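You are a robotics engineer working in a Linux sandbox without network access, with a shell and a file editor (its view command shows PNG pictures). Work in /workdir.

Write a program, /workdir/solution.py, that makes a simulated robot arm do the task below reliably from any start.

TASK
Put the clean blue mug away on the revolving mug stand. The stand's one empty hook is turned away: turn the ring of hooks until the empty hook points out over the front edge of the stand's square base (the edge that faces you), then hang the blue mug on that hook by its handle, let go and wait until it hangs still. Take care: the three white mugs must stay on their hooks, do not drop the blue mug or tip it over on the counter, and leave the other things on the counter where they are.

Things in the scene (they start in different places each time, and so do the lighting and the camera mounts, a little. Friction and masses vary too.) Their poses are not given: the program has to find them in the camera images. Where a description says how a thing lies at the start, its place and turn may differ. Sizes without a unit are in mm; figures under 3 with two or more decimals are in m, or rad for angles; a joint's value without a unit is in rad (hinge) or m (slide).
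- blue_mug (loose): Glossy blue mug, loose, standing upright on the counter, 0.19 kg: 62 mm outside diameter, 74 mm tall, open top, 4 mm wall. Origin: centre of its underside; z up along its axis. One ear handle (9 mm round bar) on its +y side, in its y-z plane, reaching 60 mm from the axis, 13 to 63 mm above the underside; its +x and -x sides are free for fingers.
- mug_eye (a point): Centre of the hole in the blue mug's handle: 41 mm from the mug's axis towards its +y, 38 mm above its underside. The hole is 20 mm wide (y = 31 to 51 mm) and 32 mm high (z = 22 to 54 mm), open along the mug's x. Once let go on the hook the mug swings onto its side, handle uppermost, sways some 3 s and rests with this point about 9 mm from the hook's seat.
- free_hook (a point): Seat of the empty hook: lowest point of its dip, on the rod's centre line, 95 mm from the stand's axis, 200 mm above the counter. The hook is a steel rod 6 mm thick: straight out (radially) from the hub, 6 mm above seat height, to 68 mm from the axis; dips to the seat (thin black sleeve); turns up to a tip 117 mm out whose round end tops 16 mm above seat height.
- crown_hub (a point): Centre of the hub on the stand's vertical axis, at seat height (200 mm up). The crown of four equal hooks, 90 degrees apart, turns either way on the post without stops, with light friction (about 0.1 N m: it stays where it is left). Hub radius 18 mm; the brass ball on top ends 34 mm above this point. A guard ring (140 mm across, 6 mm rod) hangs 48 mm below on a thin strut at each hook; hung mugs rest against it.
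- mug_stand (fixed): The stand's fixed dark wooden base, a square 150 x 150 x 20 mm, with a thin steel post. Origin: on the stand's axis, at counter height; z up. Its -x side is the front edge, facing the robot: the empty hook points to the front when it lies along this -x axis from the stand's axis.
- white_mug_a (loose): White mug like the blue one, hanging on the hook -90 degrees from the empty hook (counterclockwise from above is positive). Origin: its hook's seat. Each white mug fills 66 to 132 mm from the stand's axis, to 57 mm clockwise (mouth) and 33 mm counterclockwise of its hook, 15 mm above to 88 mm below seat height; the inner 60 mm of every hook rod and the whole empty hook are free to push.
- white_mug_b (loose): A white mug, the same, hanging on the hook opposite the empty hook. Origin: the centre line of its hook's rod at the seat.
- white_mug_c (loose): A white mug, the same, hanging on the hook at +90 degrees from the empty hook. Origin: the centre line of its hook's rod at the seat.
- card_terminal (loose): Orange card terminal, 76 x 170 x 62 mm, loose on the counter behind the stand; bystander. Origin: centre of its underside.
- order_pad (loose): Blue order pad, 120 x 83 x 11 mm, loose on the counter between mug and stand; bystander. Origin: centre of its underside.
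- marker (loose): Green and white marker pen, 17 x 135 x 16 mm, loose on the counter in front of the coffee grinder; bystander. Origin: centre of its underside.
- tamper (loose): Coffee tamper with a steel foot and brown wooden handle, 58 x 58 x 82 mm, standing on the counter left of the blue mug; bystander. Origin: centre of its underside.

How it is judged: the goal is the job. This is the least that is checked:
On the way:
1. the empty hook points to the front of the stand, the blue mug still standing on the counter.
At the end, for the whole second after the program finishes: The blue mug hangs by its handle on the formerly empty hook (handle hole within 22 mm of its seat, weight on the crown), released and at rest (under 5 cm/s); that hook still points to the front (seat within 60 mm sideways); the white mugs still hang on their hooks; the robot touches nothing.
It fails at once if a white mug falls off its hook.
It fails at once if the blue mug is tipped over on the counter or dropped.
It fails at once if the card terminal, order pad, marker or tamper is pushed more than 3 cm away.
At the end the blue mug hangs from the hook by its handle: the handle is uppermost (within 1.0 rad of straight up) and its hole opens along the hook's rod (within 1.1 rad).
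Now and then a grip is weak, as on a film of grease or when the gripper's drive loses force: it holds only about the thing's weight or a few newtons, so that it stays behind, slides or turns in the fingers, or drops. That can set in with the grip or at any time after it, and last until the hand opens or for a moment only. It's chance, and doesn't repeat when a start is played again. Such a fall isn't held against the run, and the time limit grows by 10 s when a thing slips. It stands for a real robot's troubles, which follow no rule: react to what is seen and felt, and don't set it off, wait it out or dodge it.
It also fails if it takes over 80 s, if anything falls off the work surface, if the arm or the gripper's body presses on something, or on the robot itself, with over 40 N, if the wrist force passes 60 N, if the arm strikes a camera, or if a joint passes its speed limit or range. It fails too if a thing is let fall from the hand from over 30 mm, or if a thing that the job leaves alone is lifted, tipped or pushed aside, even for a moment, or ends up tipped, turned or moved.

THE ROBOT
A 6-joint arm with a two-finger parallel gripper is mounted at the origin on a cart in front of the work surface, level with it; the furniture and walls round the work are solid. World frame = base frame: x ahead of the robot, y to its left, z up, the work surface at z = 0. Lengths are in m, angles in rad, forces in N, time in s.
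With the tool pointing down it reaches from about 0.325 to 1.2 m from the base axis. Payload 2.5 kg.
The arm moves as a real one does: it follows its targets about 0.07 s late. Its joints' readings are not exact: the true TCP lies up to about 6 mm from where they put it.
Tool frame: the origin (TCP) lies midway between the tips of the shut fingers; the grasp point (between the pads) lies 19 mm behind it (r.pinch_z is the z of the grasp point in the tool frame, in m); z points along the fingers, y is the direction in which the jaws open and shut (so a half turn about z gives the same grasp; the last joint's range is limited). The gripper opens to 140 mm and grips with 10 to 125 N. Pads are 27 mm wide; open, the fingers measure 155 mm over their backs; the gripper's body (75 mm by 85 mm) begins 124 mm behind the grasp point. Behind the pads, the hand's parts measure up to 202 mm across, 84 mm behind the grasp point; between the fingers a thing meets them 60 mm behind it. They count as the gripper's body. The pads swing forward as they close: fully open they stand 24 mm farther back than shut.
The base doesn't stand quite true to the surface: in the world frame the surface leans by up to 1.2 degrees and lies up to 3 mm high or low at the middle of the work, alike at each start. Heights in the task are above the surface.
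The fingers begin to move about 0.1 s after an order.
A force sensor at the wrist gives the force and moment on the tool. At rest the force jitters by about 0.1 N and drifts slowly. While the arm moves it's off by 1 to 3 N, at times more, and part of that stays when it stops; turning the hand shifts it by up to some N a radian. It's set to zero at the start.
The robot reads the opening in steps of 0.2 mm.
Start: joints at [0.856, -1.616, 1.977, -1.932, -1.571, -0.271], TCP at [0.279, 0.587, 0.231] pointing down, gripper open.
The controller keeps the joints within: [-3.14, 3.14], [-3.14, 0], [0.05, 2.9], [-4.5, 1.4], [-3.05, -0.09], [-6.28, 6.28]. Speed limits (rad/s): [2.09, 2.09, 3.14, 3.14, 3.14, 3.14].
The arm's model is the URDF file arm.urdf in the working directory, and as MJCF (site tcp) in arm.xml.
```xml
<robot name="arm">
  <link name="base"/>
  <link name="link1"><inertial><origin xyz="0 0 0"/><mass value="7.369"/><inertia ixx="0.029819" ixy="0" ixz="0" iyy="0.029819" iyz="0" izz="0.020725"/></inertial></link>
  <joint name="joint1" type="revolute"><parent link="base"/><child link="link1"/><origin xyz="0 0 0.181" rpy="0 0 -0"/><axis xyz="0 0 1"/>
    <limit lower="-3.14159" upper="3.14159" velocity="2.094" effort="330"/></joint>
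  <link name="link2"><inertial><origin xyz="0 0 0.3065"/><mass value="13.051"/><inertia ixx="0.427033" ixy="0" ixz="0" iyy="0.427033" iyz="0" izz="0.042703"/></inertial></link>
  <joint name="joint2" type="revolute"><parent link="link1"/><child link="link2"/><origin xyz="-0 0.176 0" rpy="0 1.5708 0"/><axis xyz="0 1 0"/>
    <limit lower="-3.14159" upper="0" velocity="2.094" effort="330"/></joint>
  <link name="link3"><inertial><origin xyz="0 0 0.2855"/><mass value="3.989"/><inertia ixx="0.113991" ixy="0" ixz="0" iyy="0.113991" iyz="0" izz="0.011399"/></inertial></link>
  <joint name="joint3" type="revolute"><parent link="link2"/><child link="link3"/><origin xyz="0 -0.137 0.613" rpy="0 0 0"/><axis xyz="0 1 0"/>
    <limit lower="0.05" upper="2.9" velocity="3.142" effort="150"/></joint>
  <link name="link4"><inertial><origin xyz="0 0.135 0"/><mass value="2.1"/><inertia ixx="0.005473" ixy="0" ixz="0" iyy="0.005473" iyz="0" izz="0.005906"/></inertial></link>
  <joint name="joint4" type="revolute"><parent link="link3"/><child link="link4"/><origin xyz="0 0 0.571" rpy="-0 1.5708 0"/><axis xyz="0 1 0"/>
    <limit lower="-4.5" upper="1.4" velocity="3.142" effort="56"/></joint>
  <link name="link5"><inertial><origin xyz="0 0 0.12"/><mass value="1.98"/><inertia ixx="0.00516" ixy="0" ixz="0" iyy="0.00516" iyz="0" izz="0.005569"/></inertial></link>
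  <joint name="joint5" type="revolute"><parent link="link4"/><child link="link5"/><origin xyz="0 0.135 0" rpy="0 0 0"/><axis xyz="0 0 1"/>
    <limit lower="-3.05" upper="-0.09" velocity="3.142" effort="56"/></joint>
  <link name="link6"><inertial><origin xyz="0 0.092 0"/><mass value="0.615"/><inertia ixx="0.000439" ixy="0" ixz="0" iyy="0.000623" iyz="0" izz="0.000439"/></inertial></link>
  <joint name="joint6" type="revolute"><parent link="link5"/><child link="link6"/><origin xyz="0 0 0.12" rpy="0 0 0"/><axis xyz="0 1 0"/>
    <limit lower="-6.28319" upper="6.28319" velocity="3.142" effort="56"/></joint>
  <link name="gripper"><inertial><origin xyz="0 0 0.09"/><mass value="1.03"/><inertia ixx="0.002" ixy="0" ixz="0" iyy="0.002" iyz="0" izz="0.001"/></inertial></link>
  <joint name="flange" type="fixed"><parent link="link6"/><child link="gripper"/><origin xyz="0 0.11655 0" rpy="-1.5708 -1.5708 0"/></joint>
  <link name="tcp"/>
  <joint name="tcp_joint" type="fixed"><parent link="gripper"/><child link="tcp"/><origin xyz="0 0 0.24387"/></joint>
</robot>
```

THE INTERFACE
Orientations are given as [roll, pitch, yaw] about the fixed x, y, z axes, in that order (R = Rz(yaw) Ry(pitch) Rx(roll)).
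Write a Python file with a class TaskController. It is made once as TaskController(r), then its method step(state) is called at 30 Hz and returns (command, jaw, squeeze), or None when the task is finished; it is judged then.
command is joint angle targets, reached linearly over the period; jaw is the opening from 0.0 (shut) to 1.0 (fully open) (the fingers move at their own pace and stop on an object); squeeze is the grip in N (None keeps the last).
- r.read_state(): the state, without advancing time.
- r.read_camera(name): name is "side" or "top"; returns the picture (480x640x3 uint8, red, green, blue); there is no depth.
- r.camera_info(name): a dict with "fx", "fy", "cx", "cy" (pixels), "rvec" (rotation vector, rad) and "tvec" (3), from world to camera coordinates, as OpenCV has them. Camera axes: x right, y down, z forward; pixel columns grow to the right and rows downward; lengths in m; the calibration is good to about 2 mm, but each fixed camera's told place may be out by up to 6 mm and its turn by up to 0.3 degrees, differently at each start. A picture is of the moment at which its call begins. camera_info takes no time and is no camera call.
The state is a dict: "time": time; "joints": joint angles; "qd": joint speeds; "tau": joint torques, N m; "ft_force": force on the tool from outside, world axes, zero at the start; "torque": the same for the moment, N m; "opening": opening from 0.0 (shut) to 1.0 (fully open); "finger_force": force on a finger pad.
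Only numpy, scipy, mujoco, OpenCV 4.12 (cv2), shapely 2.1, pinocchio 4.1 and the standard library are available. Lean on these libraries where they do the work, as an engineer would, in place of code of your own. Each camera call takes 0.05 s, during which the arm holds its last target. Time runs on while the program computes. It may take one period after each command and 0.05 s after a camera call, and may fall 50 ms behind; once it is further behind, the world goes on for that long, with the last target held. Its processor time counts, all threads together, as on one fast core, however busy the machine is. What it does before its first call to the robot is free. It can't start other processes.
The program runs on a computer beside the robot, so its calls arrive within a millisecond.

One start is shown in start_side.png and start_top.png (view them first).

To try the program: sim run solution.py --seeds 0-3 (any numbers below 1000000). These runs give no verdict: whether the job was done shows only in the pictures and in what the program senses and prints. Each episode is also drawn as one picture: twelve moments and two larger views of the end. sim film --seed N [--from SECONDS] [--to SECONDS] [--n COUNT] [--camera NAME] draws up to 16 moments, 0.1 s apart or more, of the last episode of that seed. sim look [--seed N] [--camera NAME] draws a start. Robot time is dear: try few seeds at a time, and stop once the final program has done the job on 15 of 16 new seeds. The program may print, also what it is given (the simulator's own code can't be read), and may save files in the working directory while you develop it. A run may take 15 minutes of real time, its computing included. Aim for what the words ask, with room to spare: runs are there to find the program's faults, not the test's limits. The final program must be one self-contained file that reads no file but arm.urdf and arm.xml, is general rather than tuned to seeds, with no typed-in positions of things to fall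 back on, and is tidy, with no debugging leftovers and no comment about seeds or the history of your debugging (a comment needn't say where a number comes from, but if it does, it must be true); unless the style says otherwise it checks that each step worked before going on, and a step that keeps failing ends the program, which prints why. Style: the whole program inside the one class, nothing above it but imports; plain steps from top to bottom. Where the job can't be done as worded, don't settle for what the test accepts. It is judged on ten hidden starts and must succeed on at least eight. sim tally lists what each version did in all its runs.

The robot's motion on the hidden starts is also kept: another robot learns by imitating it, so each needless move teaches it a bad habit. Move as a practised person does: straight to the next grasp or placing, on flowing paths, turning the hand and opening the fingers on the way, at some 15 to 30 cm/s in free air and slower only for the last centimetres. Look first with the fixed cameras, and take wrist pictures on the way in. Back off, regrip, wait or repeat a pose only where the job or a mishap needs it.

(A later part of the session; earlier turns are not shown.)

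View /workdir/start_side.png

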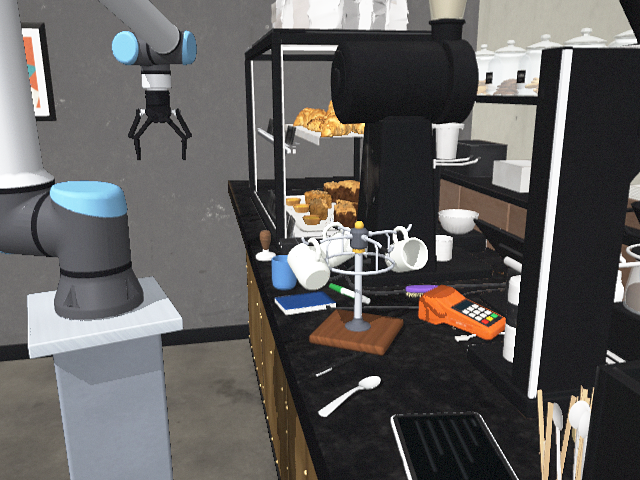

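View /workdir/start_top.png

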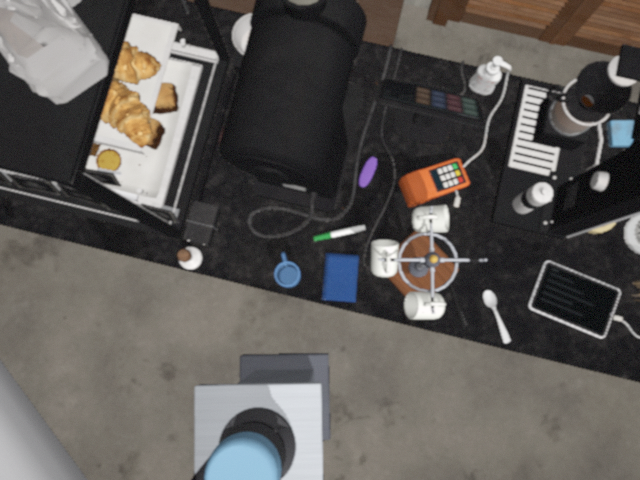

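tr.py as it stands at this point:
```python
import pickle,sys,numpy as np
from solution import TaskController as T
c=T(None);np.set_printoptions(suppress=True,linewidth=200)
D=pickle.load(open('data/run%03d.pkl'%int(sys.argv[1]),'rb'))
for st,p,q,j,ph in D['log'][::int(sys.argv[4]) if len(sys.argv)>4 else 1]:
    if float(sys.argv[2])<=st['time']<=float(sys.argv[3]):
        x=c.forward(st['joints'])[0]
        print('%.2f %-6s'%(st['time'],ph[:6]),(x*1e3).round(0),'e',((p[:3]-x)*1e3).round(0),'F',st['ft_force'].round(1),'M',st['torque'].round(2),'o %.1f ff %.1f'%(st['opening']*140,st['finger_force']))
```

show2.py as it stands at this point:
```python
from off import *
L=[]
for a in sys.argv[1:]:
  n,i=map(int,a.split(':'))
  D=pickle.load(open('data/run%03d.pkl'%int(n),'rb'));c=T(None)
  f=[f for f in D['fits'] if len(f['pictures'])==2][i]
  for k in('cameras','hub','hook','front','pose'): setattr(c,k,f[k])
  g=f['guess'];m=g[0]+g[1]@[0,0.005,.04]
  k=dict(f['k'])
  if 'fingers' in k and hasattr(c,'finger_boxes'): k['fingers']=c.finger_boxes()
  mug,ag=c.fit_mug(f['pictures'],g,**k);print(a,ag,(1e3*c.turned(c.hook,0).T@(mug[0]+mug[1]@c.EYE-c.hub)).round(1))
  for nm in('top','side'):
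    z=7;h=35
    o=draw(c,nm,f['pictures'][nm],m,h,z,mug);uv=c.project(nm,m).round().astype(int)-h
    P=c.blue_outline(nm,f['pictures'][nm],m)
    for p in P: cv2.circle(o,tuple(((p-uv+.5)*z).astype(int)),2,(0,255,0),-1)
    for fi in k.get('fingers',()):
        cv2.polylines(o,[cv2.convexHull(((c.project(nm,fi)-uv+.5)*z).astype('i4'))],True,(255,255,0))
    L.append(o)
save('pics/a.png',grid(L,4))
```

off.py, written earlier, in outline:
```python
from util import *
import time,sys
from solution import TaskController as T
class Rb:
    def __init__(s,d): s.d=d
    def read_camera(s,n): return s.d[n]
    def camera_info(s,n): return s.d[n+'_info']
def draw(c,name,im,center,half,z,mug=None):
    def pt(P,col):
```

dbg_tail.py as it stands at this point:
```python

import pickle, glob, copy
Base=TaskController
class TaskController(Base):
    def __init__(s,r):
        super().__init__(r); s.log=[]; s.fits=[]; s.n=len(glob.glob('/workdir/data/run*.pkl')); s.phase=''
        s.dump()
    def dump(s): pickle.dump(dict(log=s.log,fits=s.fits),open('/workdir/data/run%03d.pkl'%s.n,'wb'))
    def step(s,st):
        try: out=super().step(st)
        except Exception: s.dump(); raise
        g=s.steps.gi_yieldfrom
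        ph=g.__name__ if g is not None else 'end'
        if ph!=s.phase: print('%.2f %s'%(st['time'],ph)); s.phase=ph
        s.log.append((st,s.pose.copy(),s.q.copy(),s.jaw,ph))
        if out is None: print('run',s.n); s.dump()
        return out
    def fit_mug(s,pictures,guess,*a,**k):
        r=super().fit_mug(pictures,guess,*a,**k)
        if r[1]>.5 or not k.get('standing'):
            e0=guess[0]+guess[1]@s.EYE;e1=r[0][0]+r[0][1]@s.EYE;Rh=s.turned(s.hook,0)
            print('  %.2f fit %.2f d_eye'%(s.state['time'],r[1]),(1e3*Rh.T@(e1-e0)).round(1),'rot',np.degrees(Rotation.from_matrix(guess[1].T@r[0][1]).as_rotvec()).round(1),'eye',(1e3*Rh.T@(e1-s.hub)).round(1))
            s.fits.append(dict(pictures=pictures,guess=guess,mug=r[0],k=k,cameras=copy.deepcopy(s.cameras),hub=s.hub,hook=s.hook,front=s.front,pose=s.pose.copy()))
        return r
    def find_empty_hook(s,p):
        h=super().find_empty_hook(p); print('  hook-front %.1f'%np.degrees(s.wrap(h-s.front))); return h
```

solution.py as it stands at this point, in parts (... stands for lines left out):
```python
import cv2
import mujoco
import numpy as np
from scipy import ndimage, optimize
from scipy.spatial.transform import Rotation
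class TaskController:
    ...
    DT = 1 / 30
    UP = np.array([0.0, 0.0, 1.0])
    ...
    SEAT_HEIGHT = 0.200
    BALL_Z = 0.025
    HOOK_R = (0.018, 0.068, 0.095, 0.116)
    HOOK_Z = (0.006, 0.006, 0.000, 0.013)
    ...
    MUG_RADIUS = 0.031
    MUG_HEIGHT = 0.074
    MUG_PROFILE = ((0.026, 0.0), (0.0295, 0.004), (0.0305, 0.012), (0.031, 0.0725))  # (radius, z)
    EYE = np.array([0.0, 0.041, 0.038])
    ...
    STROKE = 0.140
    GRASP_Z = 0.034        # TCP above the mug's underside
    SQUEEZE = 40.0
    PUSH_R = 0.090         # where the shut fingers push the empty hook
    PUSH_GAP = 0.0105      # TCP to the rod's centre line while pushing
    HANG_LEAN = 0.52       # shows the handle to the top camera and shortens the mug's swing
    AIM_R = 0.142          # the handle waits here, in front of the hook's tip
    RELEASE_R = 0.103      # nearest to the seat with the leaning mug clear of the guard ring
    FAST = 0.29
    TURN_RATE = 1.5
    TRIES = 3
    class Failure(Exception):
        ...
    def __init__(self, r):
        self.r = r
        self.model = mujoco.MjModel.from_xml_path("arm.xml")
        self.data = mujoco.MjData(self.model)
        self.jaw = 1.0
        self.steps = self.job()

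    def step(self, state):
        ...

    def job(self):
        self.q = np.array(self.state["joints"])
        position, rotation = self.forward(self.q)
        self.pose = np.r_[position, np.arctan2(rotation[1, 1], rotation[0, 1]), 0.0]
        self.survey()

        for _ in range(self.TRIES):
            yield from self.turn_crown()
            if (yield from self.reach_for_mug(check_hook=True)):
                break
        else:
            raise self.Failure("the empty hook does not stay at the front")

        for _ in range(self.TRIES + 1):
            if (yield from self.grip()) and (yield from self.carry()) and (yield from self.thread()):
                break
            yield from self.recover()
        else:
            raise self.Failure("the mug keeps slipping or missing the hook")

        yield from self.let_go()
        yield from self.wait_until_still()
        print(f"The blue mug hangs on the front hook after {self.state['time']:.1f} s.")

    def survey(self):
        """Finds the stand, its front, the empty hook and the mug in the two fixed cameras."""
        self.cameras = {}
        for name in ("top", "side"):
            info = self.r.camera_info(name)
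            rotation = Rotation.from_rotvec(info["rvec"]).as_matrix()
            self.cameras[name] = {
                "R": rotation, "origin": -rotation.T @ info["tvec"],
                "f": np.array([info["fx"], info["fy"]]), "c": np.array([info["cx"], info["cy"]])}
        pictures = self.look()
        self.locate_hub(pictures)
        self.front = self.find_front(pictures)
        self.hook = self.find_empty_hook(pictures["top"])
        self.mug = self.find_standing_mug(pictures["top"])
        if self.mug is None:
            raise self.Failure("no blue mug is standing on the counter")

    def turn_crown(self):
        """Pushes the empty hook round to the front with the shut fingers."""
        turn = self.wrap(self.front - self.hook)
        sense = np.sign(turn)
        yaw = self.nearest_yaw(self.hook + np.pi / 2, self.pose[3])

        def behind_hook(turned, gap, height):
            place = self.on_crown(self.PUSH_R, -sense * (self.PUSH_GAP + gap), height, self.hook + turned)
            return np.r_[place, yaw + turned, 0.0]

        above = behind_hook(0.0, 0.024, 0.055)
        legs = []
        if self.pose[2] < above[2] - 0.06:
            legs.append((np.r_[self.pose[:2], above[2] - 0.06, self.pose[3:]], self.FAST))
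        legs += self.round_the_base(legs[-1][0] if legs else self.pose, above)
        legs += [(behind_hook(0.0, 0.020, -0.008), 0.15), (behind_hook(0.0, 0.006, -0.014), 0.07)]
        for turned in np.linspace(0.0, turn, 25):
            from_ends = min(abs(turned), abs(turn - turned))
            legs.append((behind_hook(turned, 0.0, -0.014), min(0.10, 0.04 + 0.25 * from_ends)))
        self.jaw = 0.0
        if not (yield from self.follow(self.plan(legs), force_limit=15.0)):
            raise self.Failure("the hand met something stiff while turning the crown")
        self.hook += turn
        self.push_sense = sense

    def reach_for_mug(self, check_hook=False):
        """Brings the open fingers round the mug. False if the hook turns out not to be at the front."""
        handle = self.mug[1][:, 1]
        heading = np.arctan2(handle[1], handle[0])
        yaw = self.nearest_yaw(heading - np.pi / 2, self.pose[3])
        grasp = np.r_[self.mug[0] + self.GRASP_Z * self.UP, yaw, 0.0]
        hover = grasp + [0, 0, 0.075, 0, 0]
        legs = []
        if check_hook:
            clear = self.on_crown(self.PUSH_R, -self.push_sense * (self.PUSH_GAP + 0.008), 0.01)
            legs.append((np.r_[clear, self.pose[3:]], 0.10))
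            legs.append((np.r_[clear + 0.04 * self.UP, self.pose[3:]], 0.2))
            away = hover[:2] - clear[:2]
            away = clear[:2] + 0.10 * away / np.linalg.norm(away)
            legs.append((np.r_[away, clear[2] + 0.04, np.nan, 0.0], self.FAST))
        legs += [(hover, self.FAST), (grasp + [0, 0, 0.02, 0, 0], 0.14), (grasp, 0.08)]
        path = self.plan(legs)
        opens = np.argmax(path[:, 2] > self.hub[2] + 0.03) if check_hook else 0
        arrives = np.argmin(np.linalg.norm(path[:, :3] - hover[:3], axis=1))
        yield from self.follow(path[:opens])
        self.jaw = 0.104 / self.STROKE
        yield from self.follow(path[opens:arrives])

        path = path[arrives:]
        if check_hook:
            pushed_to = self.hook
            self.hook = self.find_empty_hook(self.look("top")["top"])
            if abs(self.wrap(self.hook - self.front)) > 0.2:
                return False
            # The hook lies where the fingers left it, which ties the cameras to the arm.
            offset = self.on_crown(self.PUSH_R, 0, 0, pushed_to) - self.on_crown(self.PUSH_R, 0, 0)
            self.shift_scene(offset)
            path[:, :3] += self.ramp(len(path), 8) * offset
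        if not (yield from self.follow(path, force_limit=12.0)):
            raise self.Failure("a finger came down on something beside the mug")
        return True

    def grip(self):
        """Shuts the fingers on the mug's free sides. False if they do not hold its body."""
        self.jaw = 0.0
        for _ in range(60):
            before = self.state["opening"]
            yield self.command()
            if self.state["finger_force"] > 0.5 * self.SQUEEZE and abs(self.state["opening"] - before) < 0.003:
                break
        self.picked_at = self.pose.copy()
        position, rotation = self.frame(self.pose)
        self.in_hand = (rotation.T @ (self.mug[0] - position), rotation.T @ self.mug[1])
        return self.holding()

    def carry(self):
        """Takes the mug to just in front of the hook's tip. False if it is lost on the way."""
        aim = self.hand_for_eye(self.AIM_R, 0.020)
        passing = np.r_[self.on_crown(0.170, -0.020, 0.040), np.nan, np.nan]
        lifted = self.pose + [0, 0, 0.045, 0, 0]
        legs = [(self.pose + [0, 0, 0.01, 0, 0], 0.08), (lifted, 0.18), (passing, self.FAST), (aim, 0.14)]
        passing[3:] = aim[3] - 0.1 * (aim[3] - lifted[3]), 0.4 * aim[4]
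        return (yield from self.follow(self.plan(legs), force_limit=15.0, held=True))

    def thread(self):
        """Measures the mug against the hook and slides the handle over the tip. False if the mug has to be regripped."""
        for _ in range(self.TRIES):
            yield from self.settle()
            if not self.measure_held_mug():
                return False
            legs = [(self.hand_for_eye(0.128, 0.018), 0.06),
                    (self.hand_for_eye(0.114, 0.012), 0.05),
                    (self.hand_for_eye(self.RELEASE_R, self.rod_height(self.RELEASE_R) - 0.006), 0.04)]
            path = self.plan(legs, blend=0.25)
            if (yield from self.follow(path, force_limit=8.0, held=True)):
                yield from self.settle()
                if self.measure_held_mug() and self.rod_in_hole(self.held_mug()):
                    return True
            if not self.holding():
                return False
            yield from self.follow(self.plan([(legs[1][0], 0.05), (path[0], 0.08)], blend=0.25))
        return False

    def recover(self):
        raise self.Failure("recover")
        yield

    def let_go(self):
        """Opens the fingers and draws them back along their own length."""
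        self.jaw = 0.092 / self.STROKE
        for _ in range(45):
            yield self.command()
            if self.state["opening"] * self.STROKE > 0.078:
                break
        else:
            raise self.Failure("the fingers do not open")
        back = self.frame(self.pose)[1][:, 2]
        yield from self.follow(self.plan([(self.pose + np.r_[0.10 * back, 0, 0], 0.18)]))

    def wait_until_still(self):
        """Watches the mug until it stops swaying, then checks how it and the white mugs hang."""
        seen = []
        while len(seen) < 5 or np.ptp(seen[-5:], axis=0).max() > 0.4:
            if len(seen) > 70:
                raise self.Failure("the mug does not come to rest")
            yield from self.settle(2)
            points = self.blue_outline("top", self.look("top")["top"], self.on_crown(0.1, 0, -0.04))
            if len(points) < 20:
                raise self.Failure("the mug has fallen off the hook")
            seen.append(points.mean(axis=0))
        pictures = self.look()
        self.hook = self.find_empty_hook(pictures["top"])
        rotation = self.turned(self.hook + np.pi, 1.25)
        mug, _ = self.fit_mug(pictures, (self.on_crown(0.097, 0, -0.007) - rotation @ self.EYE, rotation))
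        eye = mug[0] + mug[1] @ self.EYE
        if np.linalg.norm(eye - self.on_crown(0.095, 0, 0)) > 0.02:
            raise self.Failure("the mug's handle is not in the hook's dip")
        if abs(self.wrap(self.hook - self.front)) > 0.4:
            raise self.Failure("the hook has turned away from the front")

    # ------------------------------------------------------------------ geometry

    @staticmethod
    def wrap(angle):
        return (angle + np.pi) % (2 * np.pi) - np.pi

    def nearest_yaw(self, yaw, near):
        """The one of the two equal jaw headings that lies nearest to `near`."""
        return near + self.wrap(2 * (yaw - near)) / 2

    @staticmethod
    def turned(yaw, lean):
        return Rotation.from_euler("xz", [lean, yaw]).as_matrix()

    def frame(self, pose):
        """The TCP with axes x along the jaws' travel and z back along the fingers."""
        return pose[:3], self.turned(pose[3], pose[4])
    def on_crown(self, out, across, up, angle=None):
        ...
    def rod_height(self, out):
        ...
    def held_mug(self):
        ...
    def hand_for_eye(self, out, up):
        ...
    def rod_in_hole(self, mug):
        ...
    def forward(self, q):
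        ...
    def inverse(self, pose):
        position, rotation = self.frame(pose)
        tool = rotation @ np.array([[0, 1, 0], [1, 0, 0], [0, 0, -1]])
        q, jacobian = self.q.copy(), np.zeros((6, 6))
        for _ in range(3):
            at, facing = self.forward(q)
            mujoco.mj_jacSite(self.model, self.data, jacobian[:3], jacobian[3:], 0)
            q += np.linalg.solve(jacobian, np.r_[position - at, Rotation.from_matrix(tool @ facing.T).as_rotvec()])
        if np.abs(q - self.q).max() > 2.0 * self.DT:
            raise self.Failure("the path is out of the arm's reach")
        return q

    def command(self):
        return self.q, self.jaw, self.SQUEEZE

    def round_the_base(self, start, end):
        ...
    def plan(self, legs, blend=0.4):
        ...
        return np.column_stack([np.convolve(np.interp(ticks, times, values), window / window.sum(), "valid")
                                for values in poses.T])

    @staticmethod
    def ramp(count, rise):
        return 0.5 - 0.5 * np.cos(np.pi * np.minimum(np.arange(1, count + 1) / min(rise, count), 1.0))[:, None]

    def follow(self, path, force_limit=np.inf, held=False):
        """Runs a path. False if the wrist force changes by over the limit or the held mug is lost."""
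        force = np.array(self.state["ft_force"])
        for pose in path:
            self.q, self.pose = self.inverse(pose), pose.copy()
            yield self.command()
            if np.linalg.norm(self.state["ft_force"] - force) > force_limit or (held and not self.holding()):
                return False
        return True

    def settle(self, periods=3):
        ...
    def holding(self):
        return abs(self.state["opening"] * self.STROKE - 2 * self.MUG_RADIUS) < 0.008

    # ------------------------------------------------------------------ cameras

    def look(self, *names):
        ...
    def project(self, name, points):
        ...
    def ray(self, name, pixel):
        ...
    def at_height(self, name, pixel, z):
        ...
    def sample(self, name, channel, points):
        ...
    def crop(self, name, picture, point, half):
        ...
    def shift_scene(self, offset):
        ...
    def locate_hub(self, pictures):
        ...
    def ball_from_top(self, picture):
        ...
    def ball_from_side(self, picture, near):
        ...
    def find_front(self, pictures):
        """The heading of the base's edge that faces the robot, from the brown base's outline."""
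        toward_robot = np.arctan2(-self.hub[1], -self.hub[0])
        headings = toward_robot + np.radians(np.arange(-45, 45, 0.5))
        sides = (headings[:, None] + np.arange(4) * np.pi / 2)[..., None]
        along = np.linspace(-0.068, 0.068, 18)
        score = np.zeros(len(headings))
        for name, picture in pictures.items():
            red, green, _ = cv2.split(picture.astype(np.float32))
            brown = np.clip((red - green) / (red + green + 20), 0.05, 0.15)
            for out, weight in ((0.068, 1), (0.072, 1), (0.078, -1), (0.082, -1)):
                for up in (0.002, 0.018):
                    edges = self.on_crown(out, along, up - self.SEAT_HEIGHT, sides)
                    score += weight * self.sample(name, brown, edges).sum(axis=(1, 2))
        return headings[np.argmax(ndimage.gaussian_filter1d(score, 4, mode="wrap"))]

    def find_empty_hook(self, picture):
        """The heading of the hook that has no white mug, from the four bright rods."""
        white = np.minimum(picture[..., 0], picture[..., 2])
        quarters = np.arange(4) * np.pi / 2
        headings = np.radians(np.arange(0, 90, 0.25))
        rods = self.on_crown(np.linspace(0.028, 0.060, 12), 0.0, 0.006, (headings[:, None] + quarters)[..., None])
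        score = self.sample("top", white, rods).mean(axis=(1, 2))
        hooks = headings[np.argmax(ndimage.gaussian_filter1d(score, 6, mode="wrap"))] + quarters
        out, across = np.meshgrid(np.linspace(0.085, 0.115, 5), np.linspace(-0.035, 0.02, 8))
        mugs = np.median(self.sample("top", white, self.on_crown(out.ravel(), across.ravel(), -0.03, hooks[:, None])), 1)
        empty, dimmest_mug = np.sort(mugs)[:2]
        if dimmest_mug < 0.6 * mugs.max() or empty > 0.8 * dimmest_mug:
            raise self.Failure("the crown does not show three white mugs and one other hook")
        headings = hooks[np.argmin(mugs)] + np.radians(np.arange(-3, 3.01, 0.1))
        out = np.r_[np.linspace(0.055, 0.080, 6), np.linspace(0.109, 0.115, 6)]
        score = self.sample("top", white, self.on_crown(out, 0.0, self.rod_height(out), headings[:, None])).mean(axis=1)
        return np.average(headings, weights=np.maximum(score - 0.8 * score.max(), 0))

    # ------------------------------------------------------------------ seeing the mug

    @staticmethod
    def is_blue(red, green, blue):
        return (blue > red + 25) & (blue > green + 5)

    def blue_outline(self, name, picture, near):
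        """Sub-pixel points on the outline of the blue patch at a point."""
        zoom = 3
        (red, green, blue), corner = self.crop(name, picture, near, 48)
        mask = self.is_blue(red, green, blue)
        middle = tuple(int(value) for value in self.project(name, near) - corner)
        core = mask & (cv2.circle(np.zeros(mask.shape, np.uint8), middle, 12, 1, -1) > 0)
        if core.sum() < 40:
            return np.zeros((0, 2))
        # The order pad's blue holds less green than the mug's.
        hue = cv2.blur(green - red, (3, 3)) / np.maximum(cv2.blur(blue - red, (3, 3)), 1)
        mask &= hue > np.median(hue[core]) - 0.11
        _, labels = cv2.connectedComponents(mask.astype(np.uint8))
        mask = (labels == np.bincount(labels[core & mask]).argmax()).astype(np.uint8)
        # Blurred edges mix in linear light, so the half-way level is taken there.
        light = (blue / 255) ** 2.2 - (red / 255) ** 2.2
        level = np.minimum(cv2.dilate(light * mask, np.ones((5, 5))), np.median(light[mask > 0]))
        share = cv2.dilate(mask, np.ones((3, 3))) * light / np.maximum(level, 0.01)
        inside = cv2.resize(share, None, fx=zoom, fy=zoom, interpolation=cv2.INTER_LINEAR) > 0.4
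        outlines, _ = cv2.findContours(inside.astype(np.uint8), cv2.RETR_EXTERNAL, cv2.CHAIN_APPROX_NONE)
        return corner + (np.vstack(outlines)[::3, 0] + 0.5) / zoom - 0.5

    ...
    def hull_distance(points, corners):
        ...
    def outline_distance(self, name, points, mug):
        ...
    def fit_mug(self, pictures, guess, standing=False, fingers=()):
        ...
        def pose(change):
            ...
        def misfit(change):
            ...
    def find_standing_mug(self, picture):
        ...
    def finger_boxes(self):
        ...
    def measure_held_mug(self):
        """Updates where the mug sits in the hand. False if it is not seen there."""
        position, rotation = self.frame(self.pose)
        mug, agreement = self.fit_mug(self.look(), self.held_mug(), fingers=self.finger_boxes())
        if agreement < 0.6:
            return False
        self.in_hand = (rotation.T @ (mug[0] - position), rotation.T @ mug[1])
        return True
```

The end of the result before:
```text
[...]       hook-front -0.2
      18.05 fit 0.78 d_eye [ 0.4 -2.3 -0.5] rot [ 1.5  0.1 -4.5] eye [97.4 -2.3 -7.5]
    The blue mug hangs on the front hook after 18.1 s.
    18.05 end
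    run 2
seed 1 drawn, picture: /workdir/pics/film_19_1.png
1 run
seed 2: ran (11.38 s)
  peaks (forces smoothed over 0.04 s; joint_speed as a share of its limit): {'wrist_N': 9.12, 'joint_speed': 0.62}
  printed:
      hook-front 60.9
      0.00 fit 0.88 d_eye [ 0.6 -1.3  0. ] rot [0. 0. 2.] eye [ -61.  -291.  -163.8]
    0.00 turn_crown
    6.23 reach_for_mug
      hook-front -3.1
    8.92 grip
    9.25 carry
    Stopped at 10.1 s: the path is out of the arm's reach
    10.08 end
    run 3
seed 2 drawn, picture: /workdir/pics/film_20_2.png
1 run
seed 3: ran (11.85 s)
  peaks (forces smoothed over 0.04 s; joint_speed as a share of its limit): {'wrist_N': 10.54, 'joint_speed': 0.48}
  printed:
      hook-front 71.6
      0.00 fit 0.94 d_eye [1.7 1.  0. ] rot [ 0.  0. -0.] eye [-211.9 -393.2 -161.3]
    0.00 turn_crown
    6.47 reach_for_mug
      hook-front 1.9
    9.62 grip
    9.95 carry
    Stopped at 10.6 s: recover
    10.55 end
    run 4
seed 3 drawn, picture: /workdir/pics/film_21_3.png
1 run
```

```bash
cd /workdir; python3 tr.py 4 9.5 11; python3 show2.py 2:0 2:1 2:2 1:2;  sim film --seed 3 --from 9.5 --to 11.5 --n 12 --camera side
```

View /workdir/pics/film_19_1.png

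View /workdir/pics/a.png

```text
9.52 reach_ [437.  56.  36.] e [ 0. -0. -1.] F [-0.7 -1.2 -0.4] M [-0.03  0.   -0.  ] o 104.1 ff 0.0
9.55 reach_ [437.  56.  35.] e [ 0. -0. -1.] F [-0.7 -1.1 -0.2] M [-0.02  0.    0.01] o 104.1 ff 0.0
9.58 reach_ [437.  56.  34.] e [ 0. -0. -0.] F [-0.8 -1.  -0.2] M [-0.02  0.   -0.01] o 104.1 ff 0.0
9.62 grip   [437.  56.  34.] e [ 0. -0. -0.] F [-0.8 -0.9 -0.3] M [-0.02 -0.   -0.  ] o 104.1 ff 0.0
9.65 grip   [437.  56.  34.] e [ 0. -0.  0.] F [-0.8 -0.9 -0.3] M [-0.02  0.   -0.  ] o 104.1 ff 0.0
9.68 grip   [437.  56.  34.] e [ 0. -0.  0.] F [-0.7 -0.8 -0.1] M [-0.03  0.01  0.  ] o 104.1 ff 0.0
9.72 grip   [437.  56.  34.] e [ 0. -0.  0.] F [-0.7 -0.8 -0.1] M [-0.02 -0.01 -0.  ] o 104.1 ff 0.0
9.75 grip   [437.  56.  34.] e [ 0. -0.  0.] F [-0.6 -0.8 -0.3] M [-0.02  0.   -0.  ] o 98.0 ff 0.0
9.78 grip   [437.  56.  34.] e [ 0. -0.  0.] F [-0.7 -0.8 -0.4] M [-0.03  0.   -0.  ] o 90.0 ff 0.0
9.82 grip   [437.  56.  34.] e [ 0. -0.  0.] F [-0.6 -0.8 -0.3] M [-0.02 -0.   -0.01] o 81.6 ff 0.0
9.85 grip   [437.  56.  34.] e [-0.  0. -0.] F [-0.7 -0.8 -0.3] M [-0.02  0.01 -0.01] o 73.3 ff 0.0
9.88 grip   [437.  56.  34.] e [0. 0. 0.] F [-0.7 -0.9 -0.2] M [-0.01  0.01  0.01] o 65.1 ff 0.0
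9.92 grip   [438.  56.  34.] e [-0.  0. -0.] F [-0.7 -0.5 10.8] M [0.11 0.47 0.02] o 59.5 ff 39.4
9.95 carry  [438.  56.  34.] e [-0.  0. -0.] F [-0.1 -0.5  2.2] M [ 0.09 -0.17 -0.01] o 59.3 ff 40.5
9.98 carry  [438.  56.  34.] e [-0.  0. -0.] F [ 0.  -0.6  4.1] M [ 0.09 -0.23 -0.  ] o 59.3 ff 40.7
10.02 carry  [438.  56.  34.] e [-0.  0.  0.] F [ 0.3 -0.6  2.9] M [ 0.03 -0.3   0.  ] o 59.3 ff 40.7
10.05 carry  [438.  56.  34.] e [-0.  0.  1.] F [ 0.1 -0.8  0.7] M [-0.05 -0.27  0.01] o 59.3 ff 40.5
10.08 carry  [438.  56.  34.] e [-0.  0.  2.] F [-0.6 -0.6 -2.6] M [-0.03 -0.01 -0.  ] o 59.3 ff 40.3
10.12 carry  [437.  56.  35.] e [ 0. -0.  3.] F [-0.9 -0.7 -2.9] M [-0.03 -0.02  0.01] o 59.3 ff 40.3
10.15 carry  [437.  56.  35.] e [ 0. -0.  5.] F [-1.  -0.7 -3.3] M [-0.01  0.03  0.  ] o 59.3 ff 40.3
10.18 carry  [437.  56.  36.] e [ 0. -0.  6.] F [-1.1 -0.8 -3.2] M [-0.03  0.04  0.  ] o 59.8 ff 22.6
10.22 carry  [437.  56.  38.] e [ 0. -0.  8.] F [-0.9 -1.1 -2.4] M [-0.02  0.03 -0.  ] o 60.0 ff 12.2
10.25 carry  [437.  56.  40.] e [ 0. -0. 10.] F [-0.1 -1.5 -2.3] M [-0.04 -0.11 -0.  ] o 60.0 ff 10.2
10.28 carry  [437.  56.  43.] e [ 0. -0. 12.] F [-0.3 -2.4 -1.9] M [-0.08 -0.08  0.  ] o 60.0 ff 9.4
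10.32 carry  [437.  56.  47.] e [ 0. -1. 14.] F [-1.  -2.4 -1.9] M [-0.06 -0.08 -0.  ] o 60.0 ff 8.7
10.35 carry  [437.  56.  51.] e [-0. -2. 15.] F [-1.1 -0.7 -2.1] M [-0.03 -0.1  -0.01] o 60.0 ff 7.9
10.38 carry  [437.  56.  56.] e [-1. -3. 15.] F [-0.6  0.8 -1.5] M [ 0.05 -0.07 -0.  ] o 60.0 ff 7.1
10.42 carry  [437.  55.  61.] e [-2. -5. 14.] F [-1.9 -0.5 -2.4] M [ 0.2   0.09 -0.02] o 60.0 ff 6.4
10.45 carry  [436.  54.  66.] e [-3. -8. 14.] F [-2.2  0.4 -1.2] M [ 0.25  0.07 -0.01] o 60.0 ff 5.8
10.48 carry  [436.  52.  72.] e [ -4. -10.  12.] F [-1.8  0.9 -1. ] M [ 0.29  0.04 -0.02] o 60.0 ff 6.3
10.52 carry  [435.  49.  76.] e [ -5. -13.  11.] F [-1.4  1.5 -0.1] M [ 0.3  -0.03 -0.01] o 59.5 ff 8.3
10.55 end    [433.  45.  81.] e [-3. -9.  7.] F [-1.5  1.4  0.7] M [ 0.23  0.07 -0.01] o 51.5 ff 0.0
2:0 0.917910447761194 [144.5   6.2  17.4]
2:1 0.8561151079136691 [103.3   3.3   1.8]
2:2 0.7782608695652173 [97.4 -2.3 -7.5]
1:2 0.8 [97.3 -2.4 -7.9]
picture: /workdir/pics/part_0_3.png
```

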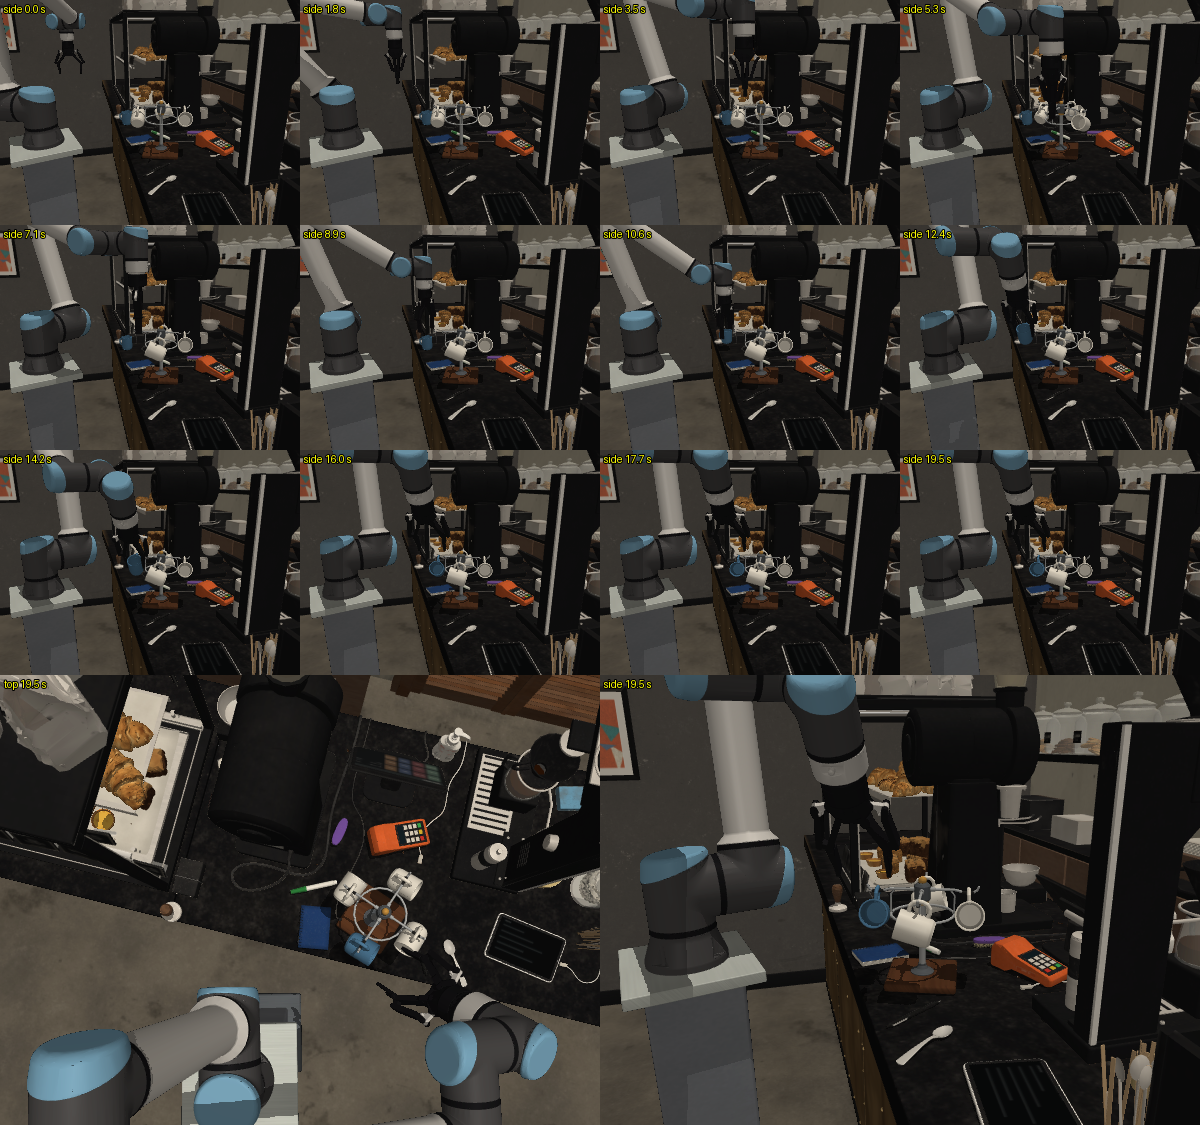

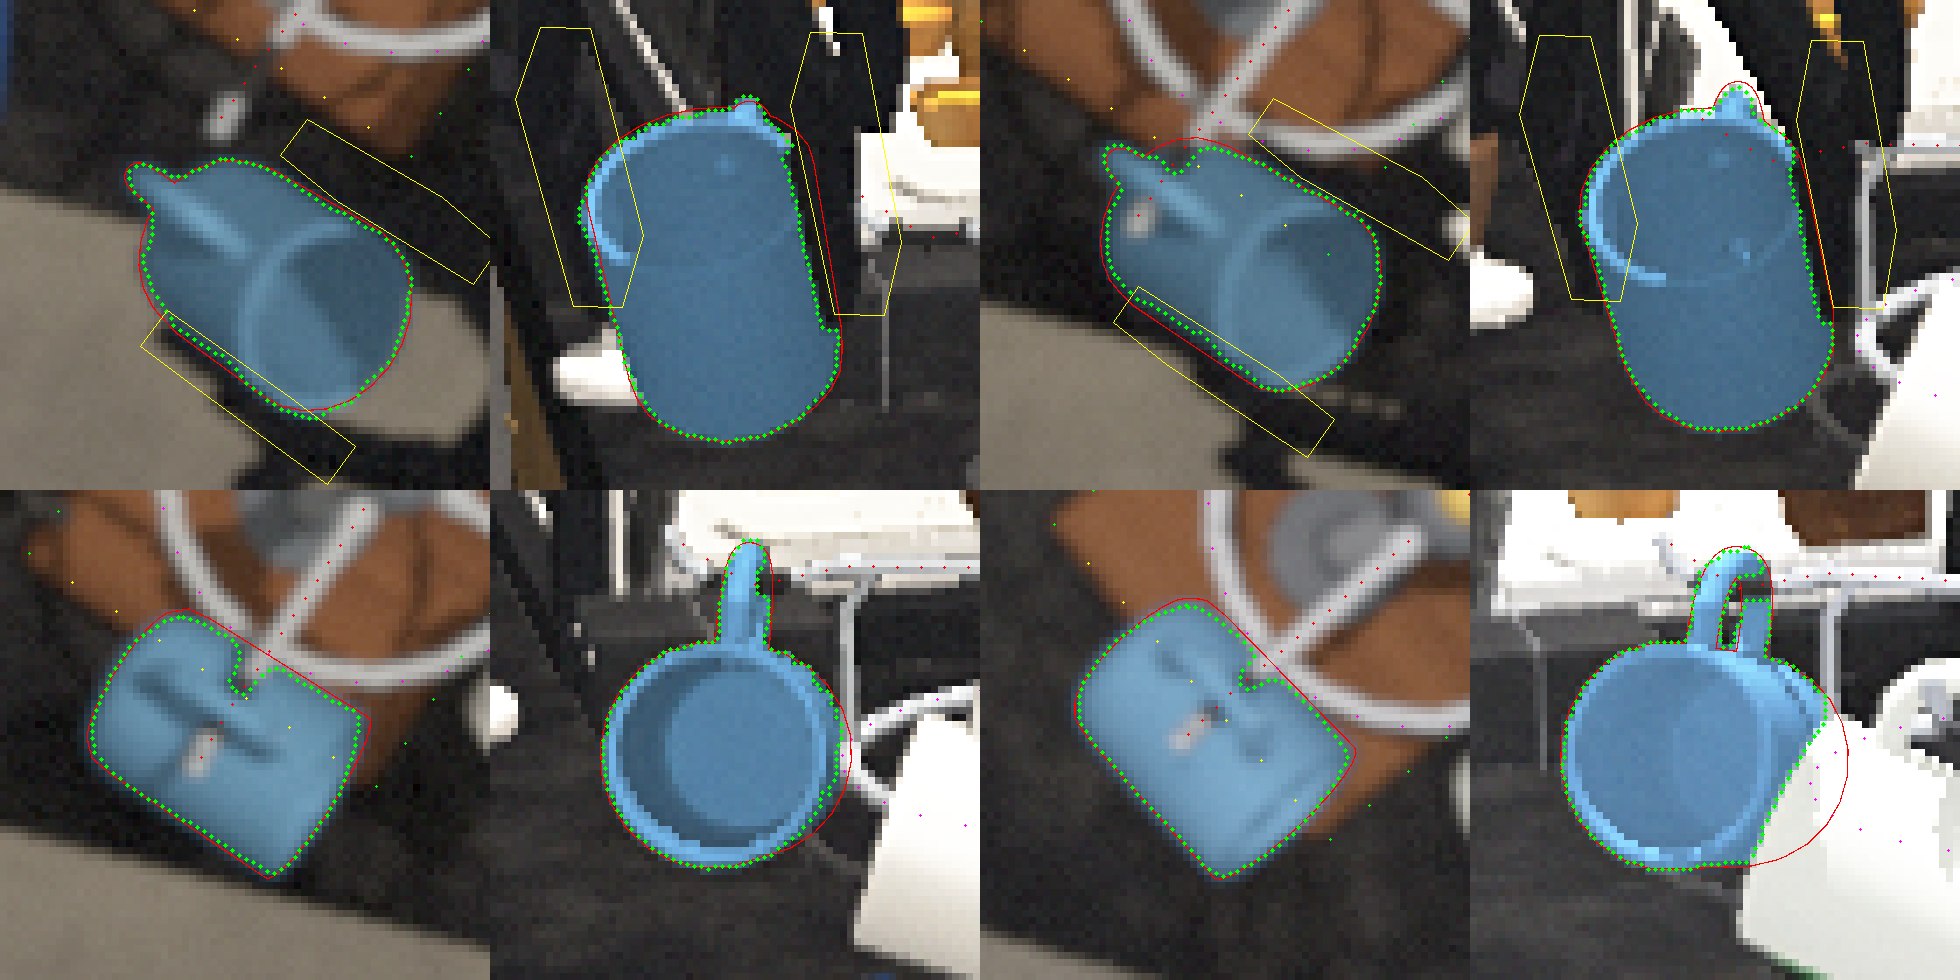

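View /workdir/pics/part_0_3.png

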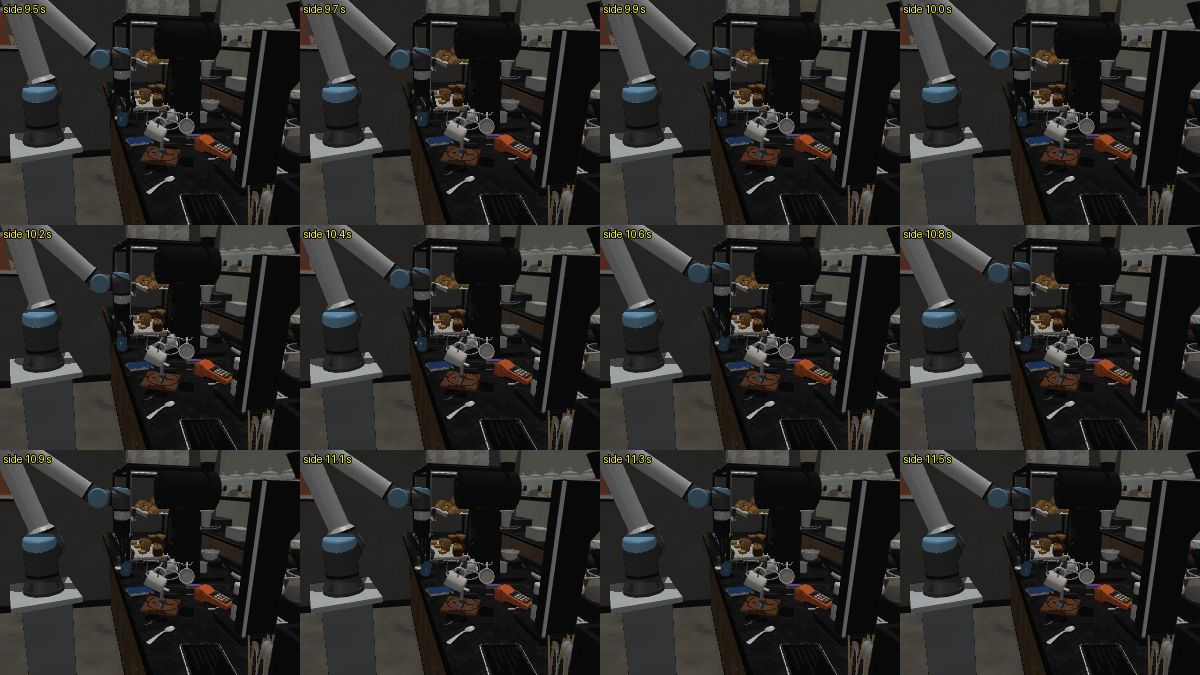

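```bash
cd /workdir; python3 - <<'E'
s=open('solution.py').read()
def between(a,b,new):
    global s
    i=s.index(a);j=s.index(b,i);s=s[:i]+new+s[j:]
def rep(a,b):
    global s
    assert a in s,a
    s=s.replace(a,b)
between("        for _ in range(self.TRIES):\n            yield from self.turn_crown","    def survey",'''        for _ in range(self.TRIES):
            pushed = 0
            if not self.hook_at_front():
                pushed = yield from self.turn_crown()
            if not (yield from self.reach_for_mug(pushed)):
                continue
            on_hook = (yield from self.grip()) and (yield from self.carry()) and (yield from self.thread())
            if not on_hook and self.holding():
                yield from self.set_down()
            yield from self.let_go()
            if (yield from self.hangs_still()):
                print(f"The blue mug hangs on the front hook after {self.state['time']:.1f} s.")
                return
            print(f"The mug is not on the hook at {self.state['time']:.1f} s; looking for it.")
            yield from self.find_mug_again()
        raise self.Failure(f"the mug is still not hung after {self.TRIES} tries")

''')
rep("TRIES = 3","TRIES = 5")
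rep('''        self.hook = self.find_empty_hook(pictures["top"])
        self.mug =''','''        self.hook = self.find_empty_hook(pictures["top"])
        self.mug =''')
rep('''shut fingers."""
        turn''','''shut fingers. Returns the sense of the turn."""
        turn''')
rep("        self.push_sense = sense\n","        return sense\n")
rep("above = behind_hook(0.0, 0.024, 0.055)","above = behind_hook(0.0, 0.024, 0.062)")
rep('''        if self.pose[2] < above[2] - 0.06:
            legs.append((np.r_[self.pose[:2], above[2] - 0.06, self.pose[3:]], self.FAST))''','''        if self.pose[2] < self.hub[2] + 0.01:
            legs.append((np.r_[self.pose[:2], above[2], self.pose[3:]], self.FAST))''')
rep("def reach_for_mug(self, check_hook=False)","def reach_for_mug(self, pushed)")
rep("self.push_sense","pushed")
rep('''        if check_hook:
            pushed_to = self.hook
            self.hook = self.find_empty_hook(self.look("top")["top"])
            if abs(self.wrap(self.hook - self.front)) > 0.2:''','''        if pushed:
            pushed_to = self.hook
            self.hook = self.find_empty_hook(self.look("top")["top"])
            if not self.hook_at_front():''')
rep("check_hook","pushed")
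rep('''        self.jaw = 0.0
        for _ in range(60):''','''        self.jaw, self.squeeze = 0.0, self.SQUEEZE
        for _ in range(30):''')
rep('''            if self.state["finger_force"] > 0.5 * self.SQUEEZE and''','''            if self.firm() and''')
rep('''rotation.T @ self.mug[1])
        return self.holding()''','''rotation.T @ self.mug[1])
        return self.firm()''')
rep("False if they do not hold its body","False if they do not hold its body firmly")
between("    def carry","    def let_go",'''    def carry(self):
        """Takes the mug to just in front of the hook's tip. False if the grip gives on the way."""
        aim = self.hand_for_eye(self.AIM_R, 0.020)
        lifted = self.pose + [0, 0, 0.05, 0, 0]
        passing = np.r_[self.on_crown(0.170, -0.020, 0.035), aim[3] - 0.1 * (aim[3] - lifted[3]), 0.4 * aim[4]]
        path = self.plan([(self.pose + [0, 0, 0.01, 0, 0], 0.08), (lifted, 0.18), (passing, self.FAST), (aim, 0.16)])
        # From the passing point on, the hook is nearer than the counter, so a weak grip carries on.
        commits = np.argmin(np.linalg.norm(path[:, :3] - passing[:3], axis=1))
        return ((yield from self.follow(path[:commits], 15.0, self.firm))
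                and (yield from self.follow(path[commits:], 15.0, self.holding)))

    def thread(self):
        """Measures the mug against the hook and slides the handle over the tip. False if that fails."""
        for _ in range(3):
            yield from self.settle()
            if not self.measure_held_mug():
                return False
            legs = [(self.hand_for_eye(0.129, 0.018), 0.08),
                    (self.hand_for_eye(0.116, 0.012), 0.06),
                    (self.hand_for_eye(self.RELEASE_R, self.rod_height(self.RELEASE_R) - 0.006), 0.05)]
            path = self.plan(legs, blend=0.25)
            if (yield from self.follow(path, 8.0, self.holding)):
                yield from self.settle()
                if self.measure_held_mug() and self.rod_in_hole(self.held_mug()):
                    return True
            if not self.holding():
                return False
            yield from self.follow(self.plan([(legs[1][0], 0.05), (path[0], 0.08)], blend=0.25))
        return False

    def set_down(self):
        """Takes a mug that is slipping, or will not go on the hook, back to where it stood."""
        down = np.r_[self.picked_at[:3] + 0.001 * self.UP, self.pose[3], 0.0]
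        legs = []
        if self.pose[2] > self.hub[2] - 0.02:
            legs.append((np.r_[self.on_crown(0.175, -0.020, 0.0), self.pose[3], 0.0], self.FAST))
        if np.linalg.norm(self.pose[:2] - down[:2]) > 0.02:
            legs.append((down + [0, 0, 0.035, 0, 0], 0.35))
        self.squeeze = 100.0
        path = self.plan(legs + [(down, 0.10)], blend=0.25)
        lands = np.argmax(path[:, 2] < down[2] + 0.04)
        if (yield from self.follow(path[:lands], 20.0, self.holding)):
            # A light grip lets the mug slide up in the fingers as it meets the counter.
            self.squeeze = 12.0
            yield from self.follow(path[lands:], 25.0, self.holding)
        yield from self.settle()

    def find_mug_again(self):
        """Moves the arm out of the top camera's view and finds the mug and the hook anew."""
        bearing = np.arctan2(self.picked_at[1], self.picked_at[0]) + 0.4
        aside = np.r_[0.39 * np.cos(bearing), 0.39 * np.sin(bearing), self.hub[2] + 0.05, self.pose[3], 0.0]
        yield from self.follow(self.plan(self.round_the_base(self.pose, aside)))
        picture = self.look("top")["top"]
        self.hook = self.find_empty_hook(picture)
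        self.mug = self.find_standing_mug(picture)
        if self.mug is None:
            raise self.Failure("the mug slipped out and is not standing on the counter")

''')
between("    def wait_until_still","    # ------------------------------------------------------------------ geometry",'''    def hangs_still(self):
        """Watches the mug until it stops swaying. False if it does not hang on the hook."""
        seen = []
        while len(seen) < 5 or np.ptp(seen[-5:], axis=0).max() > 0.4:
            if len(seen) > 70:
                raise self.Failure("the mug does not come to rest")
            yield from self.settle(2)
            points = self.blue_outline("top", self.look("top")["top"], self.on_crown(0.1, 0, -0.04))
            if len(points) < 20:
                return False
            seen.append(points.mean(axis=0))
        pictures = self.look()
        self.hook = self.find_empty_hook(pictures["top"])
        rotation = self.turned(self.hook + np.pi, 1.25)
        mug, agreement = self.fit_mug(pictures, (self.on_crown(0.097, 0, -0.007) - rotation @ self.EYE, rotation))
        if agreement < 0.4:
            return False
        if np.linalg.norm(mug[0] + mug[1] @ self.EYE - self.on_crown(0.095, 0, 0)) > 0.02:
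            raise self.Failure("the mug hangs, but its handle is not in the hook's dip")
        if not self.hook_at_front(0.35):
            raise self.Failure("the mug hangs, but the hook has turned away from the front")
        return True

''')
between("    def nearest_yaw","    @staticmethod\n    def turned",'''    def nearest_yaw(self, yaw):
        """Of the two equal jaw headings, the nearer one, unless that winds the wrist up too far."""
        turn = self.wrap(2 * (yaw - self.pose[3])) / 2
        wrist = self.q[5] - turn
        return self.pose[3] + turn + (np.pi * np.sign(wrist) if abs(wrist) > 2.6 else 0.0)

    def hook_at_front(self, tolerance=0.17):
        return abs(self.wrap(self.hook - self.front)) < tolerance

''')
rep("np.pi / 2, self.pose[3])","np.pi / 2)")
rep("if np.abs(q - self.q).max() > 2.0 * self.DT:","if np.any(abs(q - self.q) > 0.92 * self.SPEED_LIMITS * self.DT) or abs(q[5]) > 6.2:")
rep("    TRIES =","    SPEED_LIMITS = np.array([2.09, 2.09, 3.14, 3.14, 3.14, 3.14])\n    TRIES =")
rep("self.jaw, self.SQUEEZE\n","self.jaw, self.squeeze\n")
rep("        self.jaw = 1.0\n","        self.jaw, self.squeeze = 1.0, self.SQUEEZE\n")
rep("held=False","so_long_as=lambda: True")
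rep("or (held and not self.holding())","or not so_long_as()")
rep("or the held mug is lost","or the condition ends")
rep('''2 * self.MUG_RADIUS) < 0.008
''','''2 * self.MUG_RADIUS) < 0.008

    def firm(self):
        return self.holding() and self.state["finger_force"] > 0.7 * self.SQUEEZE
''')
between("    def find_empty_hook","    # ------------------------------------------------------------------ seeing the mug",'''    def find_hooks(self, white):
        """The headings of the four bright rods."""
        quarters = np.arange(4) * np.pi / 2
        headings = np.radians(np.arange(0, 90, 0.5))
        rods = self.on_crown(np.linspace(0.028, 0.060, 12), 0.0, 0.006, (headings[:, None] + quarters)[..., None])
        score = self.sample("top", white, rods).mean(axis=(1, 2))
        return headings[np.argmax(ndimage.gaussian_filter1d(score, 3, mode="wrap"))] + quarters

    def refine_hook(self, white, heading):
        """Centres a hook's heading on its outer rod and tip."""
        headings = heading + np.radians(np.linspace(-3, 3, 61))
        out = np.r_[np.linspace(0.055, 0.080, 6), np.linspace(0.109, 0.115, 6)]
        score = self.sample("top", white, self.on_crown(out, 0.0, self.rod_height(out), headings[:, None])).mean(axis=1)
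        return np.average(headings, weights=np.maximum(score - 0.8 * score.max(), 0))

    def find_empty_hook(self, picture):
        """The heading of the hook that has no white mug; the other three must each have one."""
        white = np.minimum(picture[..., 0], picture[..., 2])
        hooks = self.find_hooks(white)
        out, across = np.meshgrid(np.linspace(0.085, 0.115, 5), np.linspace(-0.035, 0.02, 8))
        places = self.on_crown(out.ravel(), across.ravel(), -0.03, hooks[:, None])
        whiteness = np.median(self.sample("top", white, places), axis=1)
        empty, dimmest_mug = np.sort(whiteness)[:2]
        if dimmest_mug < 0.6 * whiteness.max() or empty > 0.85 * dimmest_mug:
            raise self.Failure("the crown does not show three white mugs and one other hook")
        return self.refine_hook(white, hooks[np.argmin(whiteness)])

    def track_hook(self, picture):
        """The empty hook's present heading, while the hand may hide the white mugs."""
        white = np.minimum(picture[..., 0], picture[..., 2])
        hooks = self.find_hooks(white)
        return self.refine_hook(white, hooks[np.argmin(abs(self.wrap(hooks - self.hook)))])

''')
rep('''        mug, agreement = self.fit_mug(self.look(), self.held_mug(), fingers=self.finger_boxes())
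        if agreement < 0.6:''','''        pictures = self.look()
        self.hook = self.track_hook(pictures["top"])
        mug, agreement = self.fit_mug(pictures, self.held_mug(), fingers=self.finger_boxes())
        if agreement < 0.6:''')
rep('''        share = cv2.dilate(mask, np.ones((3, 3))) * light / np.maximum(level, 0.01)
''','''        ground = np.clip(cv2.erode(light, np.ones((5, 5))), -0.5 * level, 0)
        share = cv2.dilate(mask, np.ones((3, 3))) * (light - ground) / np.maximum(level - ground, 0.01)
''')
open('solution.py','w').write(s)
E
cat > refit.py <<'E'
from off import *
import glob
from scipy.spatial.transform import Rotation
np.set_printoptions(suppress=True,linewidth=200)
for fn in sorted(glob.glob('data/run*.pkl'))[int(sys.argv[1]):]:
  D=pickle.load(open(fn,'rb'));c=T(None);F=[f for f in D['fits'] if 'fingers' in f['k']]
  if len(F)<2: continue
  c.pose=F[0]['pose'];p,R=c.frame(c.pose);ih=(R.T@(F[0]['guess'][0]-p),R.T@F[0]['guess'][1]);print(fn[8:11],end=' ')
  for f in F[:2]:
    for k in('cameras','hub','hook','front','pose'): setattr(c,k,f[k])
    c.in_hand=ih;g=c.held_mug();t=time.process_time()
    m,ag=c.fit_mug(f['pictures'],g,fingers=c.finger_boxes());t=time.process_time()-t
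    print('| %.2f'%ag,(1e3*c.turned(c.hook,0).T@(m[0]+m[1]@c.EYE-g[0]-g[1]@c.EYE)).round(1),np.degrees(Rotation.from_matrix(g[1].T@m[1]).as_rotvec()).round(1)[[0,2]],'%.3f'%t,end=' ')
  print()
E
python3 refit.py 0; python3 off.py | cut -c1-30
```

```text
000 | 0.93 [1.3 4.3 0.8] [-1.1 -0.8] 0.029 | 0.81 [1.6 4.8 0.8] [-0.3 -0.7] 0.027 
001 | 0.97 [ 1.6  2.3 -4.5] [-3. -0.] 0.027 | 0.86 [ 2.1  2.8 -4.2] [-2.   0.1] 0.023 
002 | 0.96 [ 2.7  7.3 -1.3] [-1.6 -1.2] 0.024 | 0.90 [ 2.3  8.4 -1.3] [-0.5 -2.3] 0.024 
  agree 0.47  agree 1.000 t0.0
  agree 0.38  agree 0.951 t0.1
  agree 0.25  agree 0.882 t0.1
  agree 0.32  agree 0.943 t0.1
  agree 0.37  agree 1.004 t0.1
  agree 0.52  agree 0.995 t0.2
  agree 0.50  agree 1.006 t0.1
  agree 0.23  agree 0.997 t0.1
  agree 0.49  agree 0.948 t0.2
  agree 0.52  agree 0.949 t0.1
  agree 0.34  agree 0.9910 t0.
  agree 0.48  agree 0.9711 t0.
  agree 0.35  agree 0.9812 t0.
  agree 0.52  agree 1.0013 t0.
  agree 0.42  agree 0.9814 t0.
  agree 0.48  agree 0.8215 t0.
```

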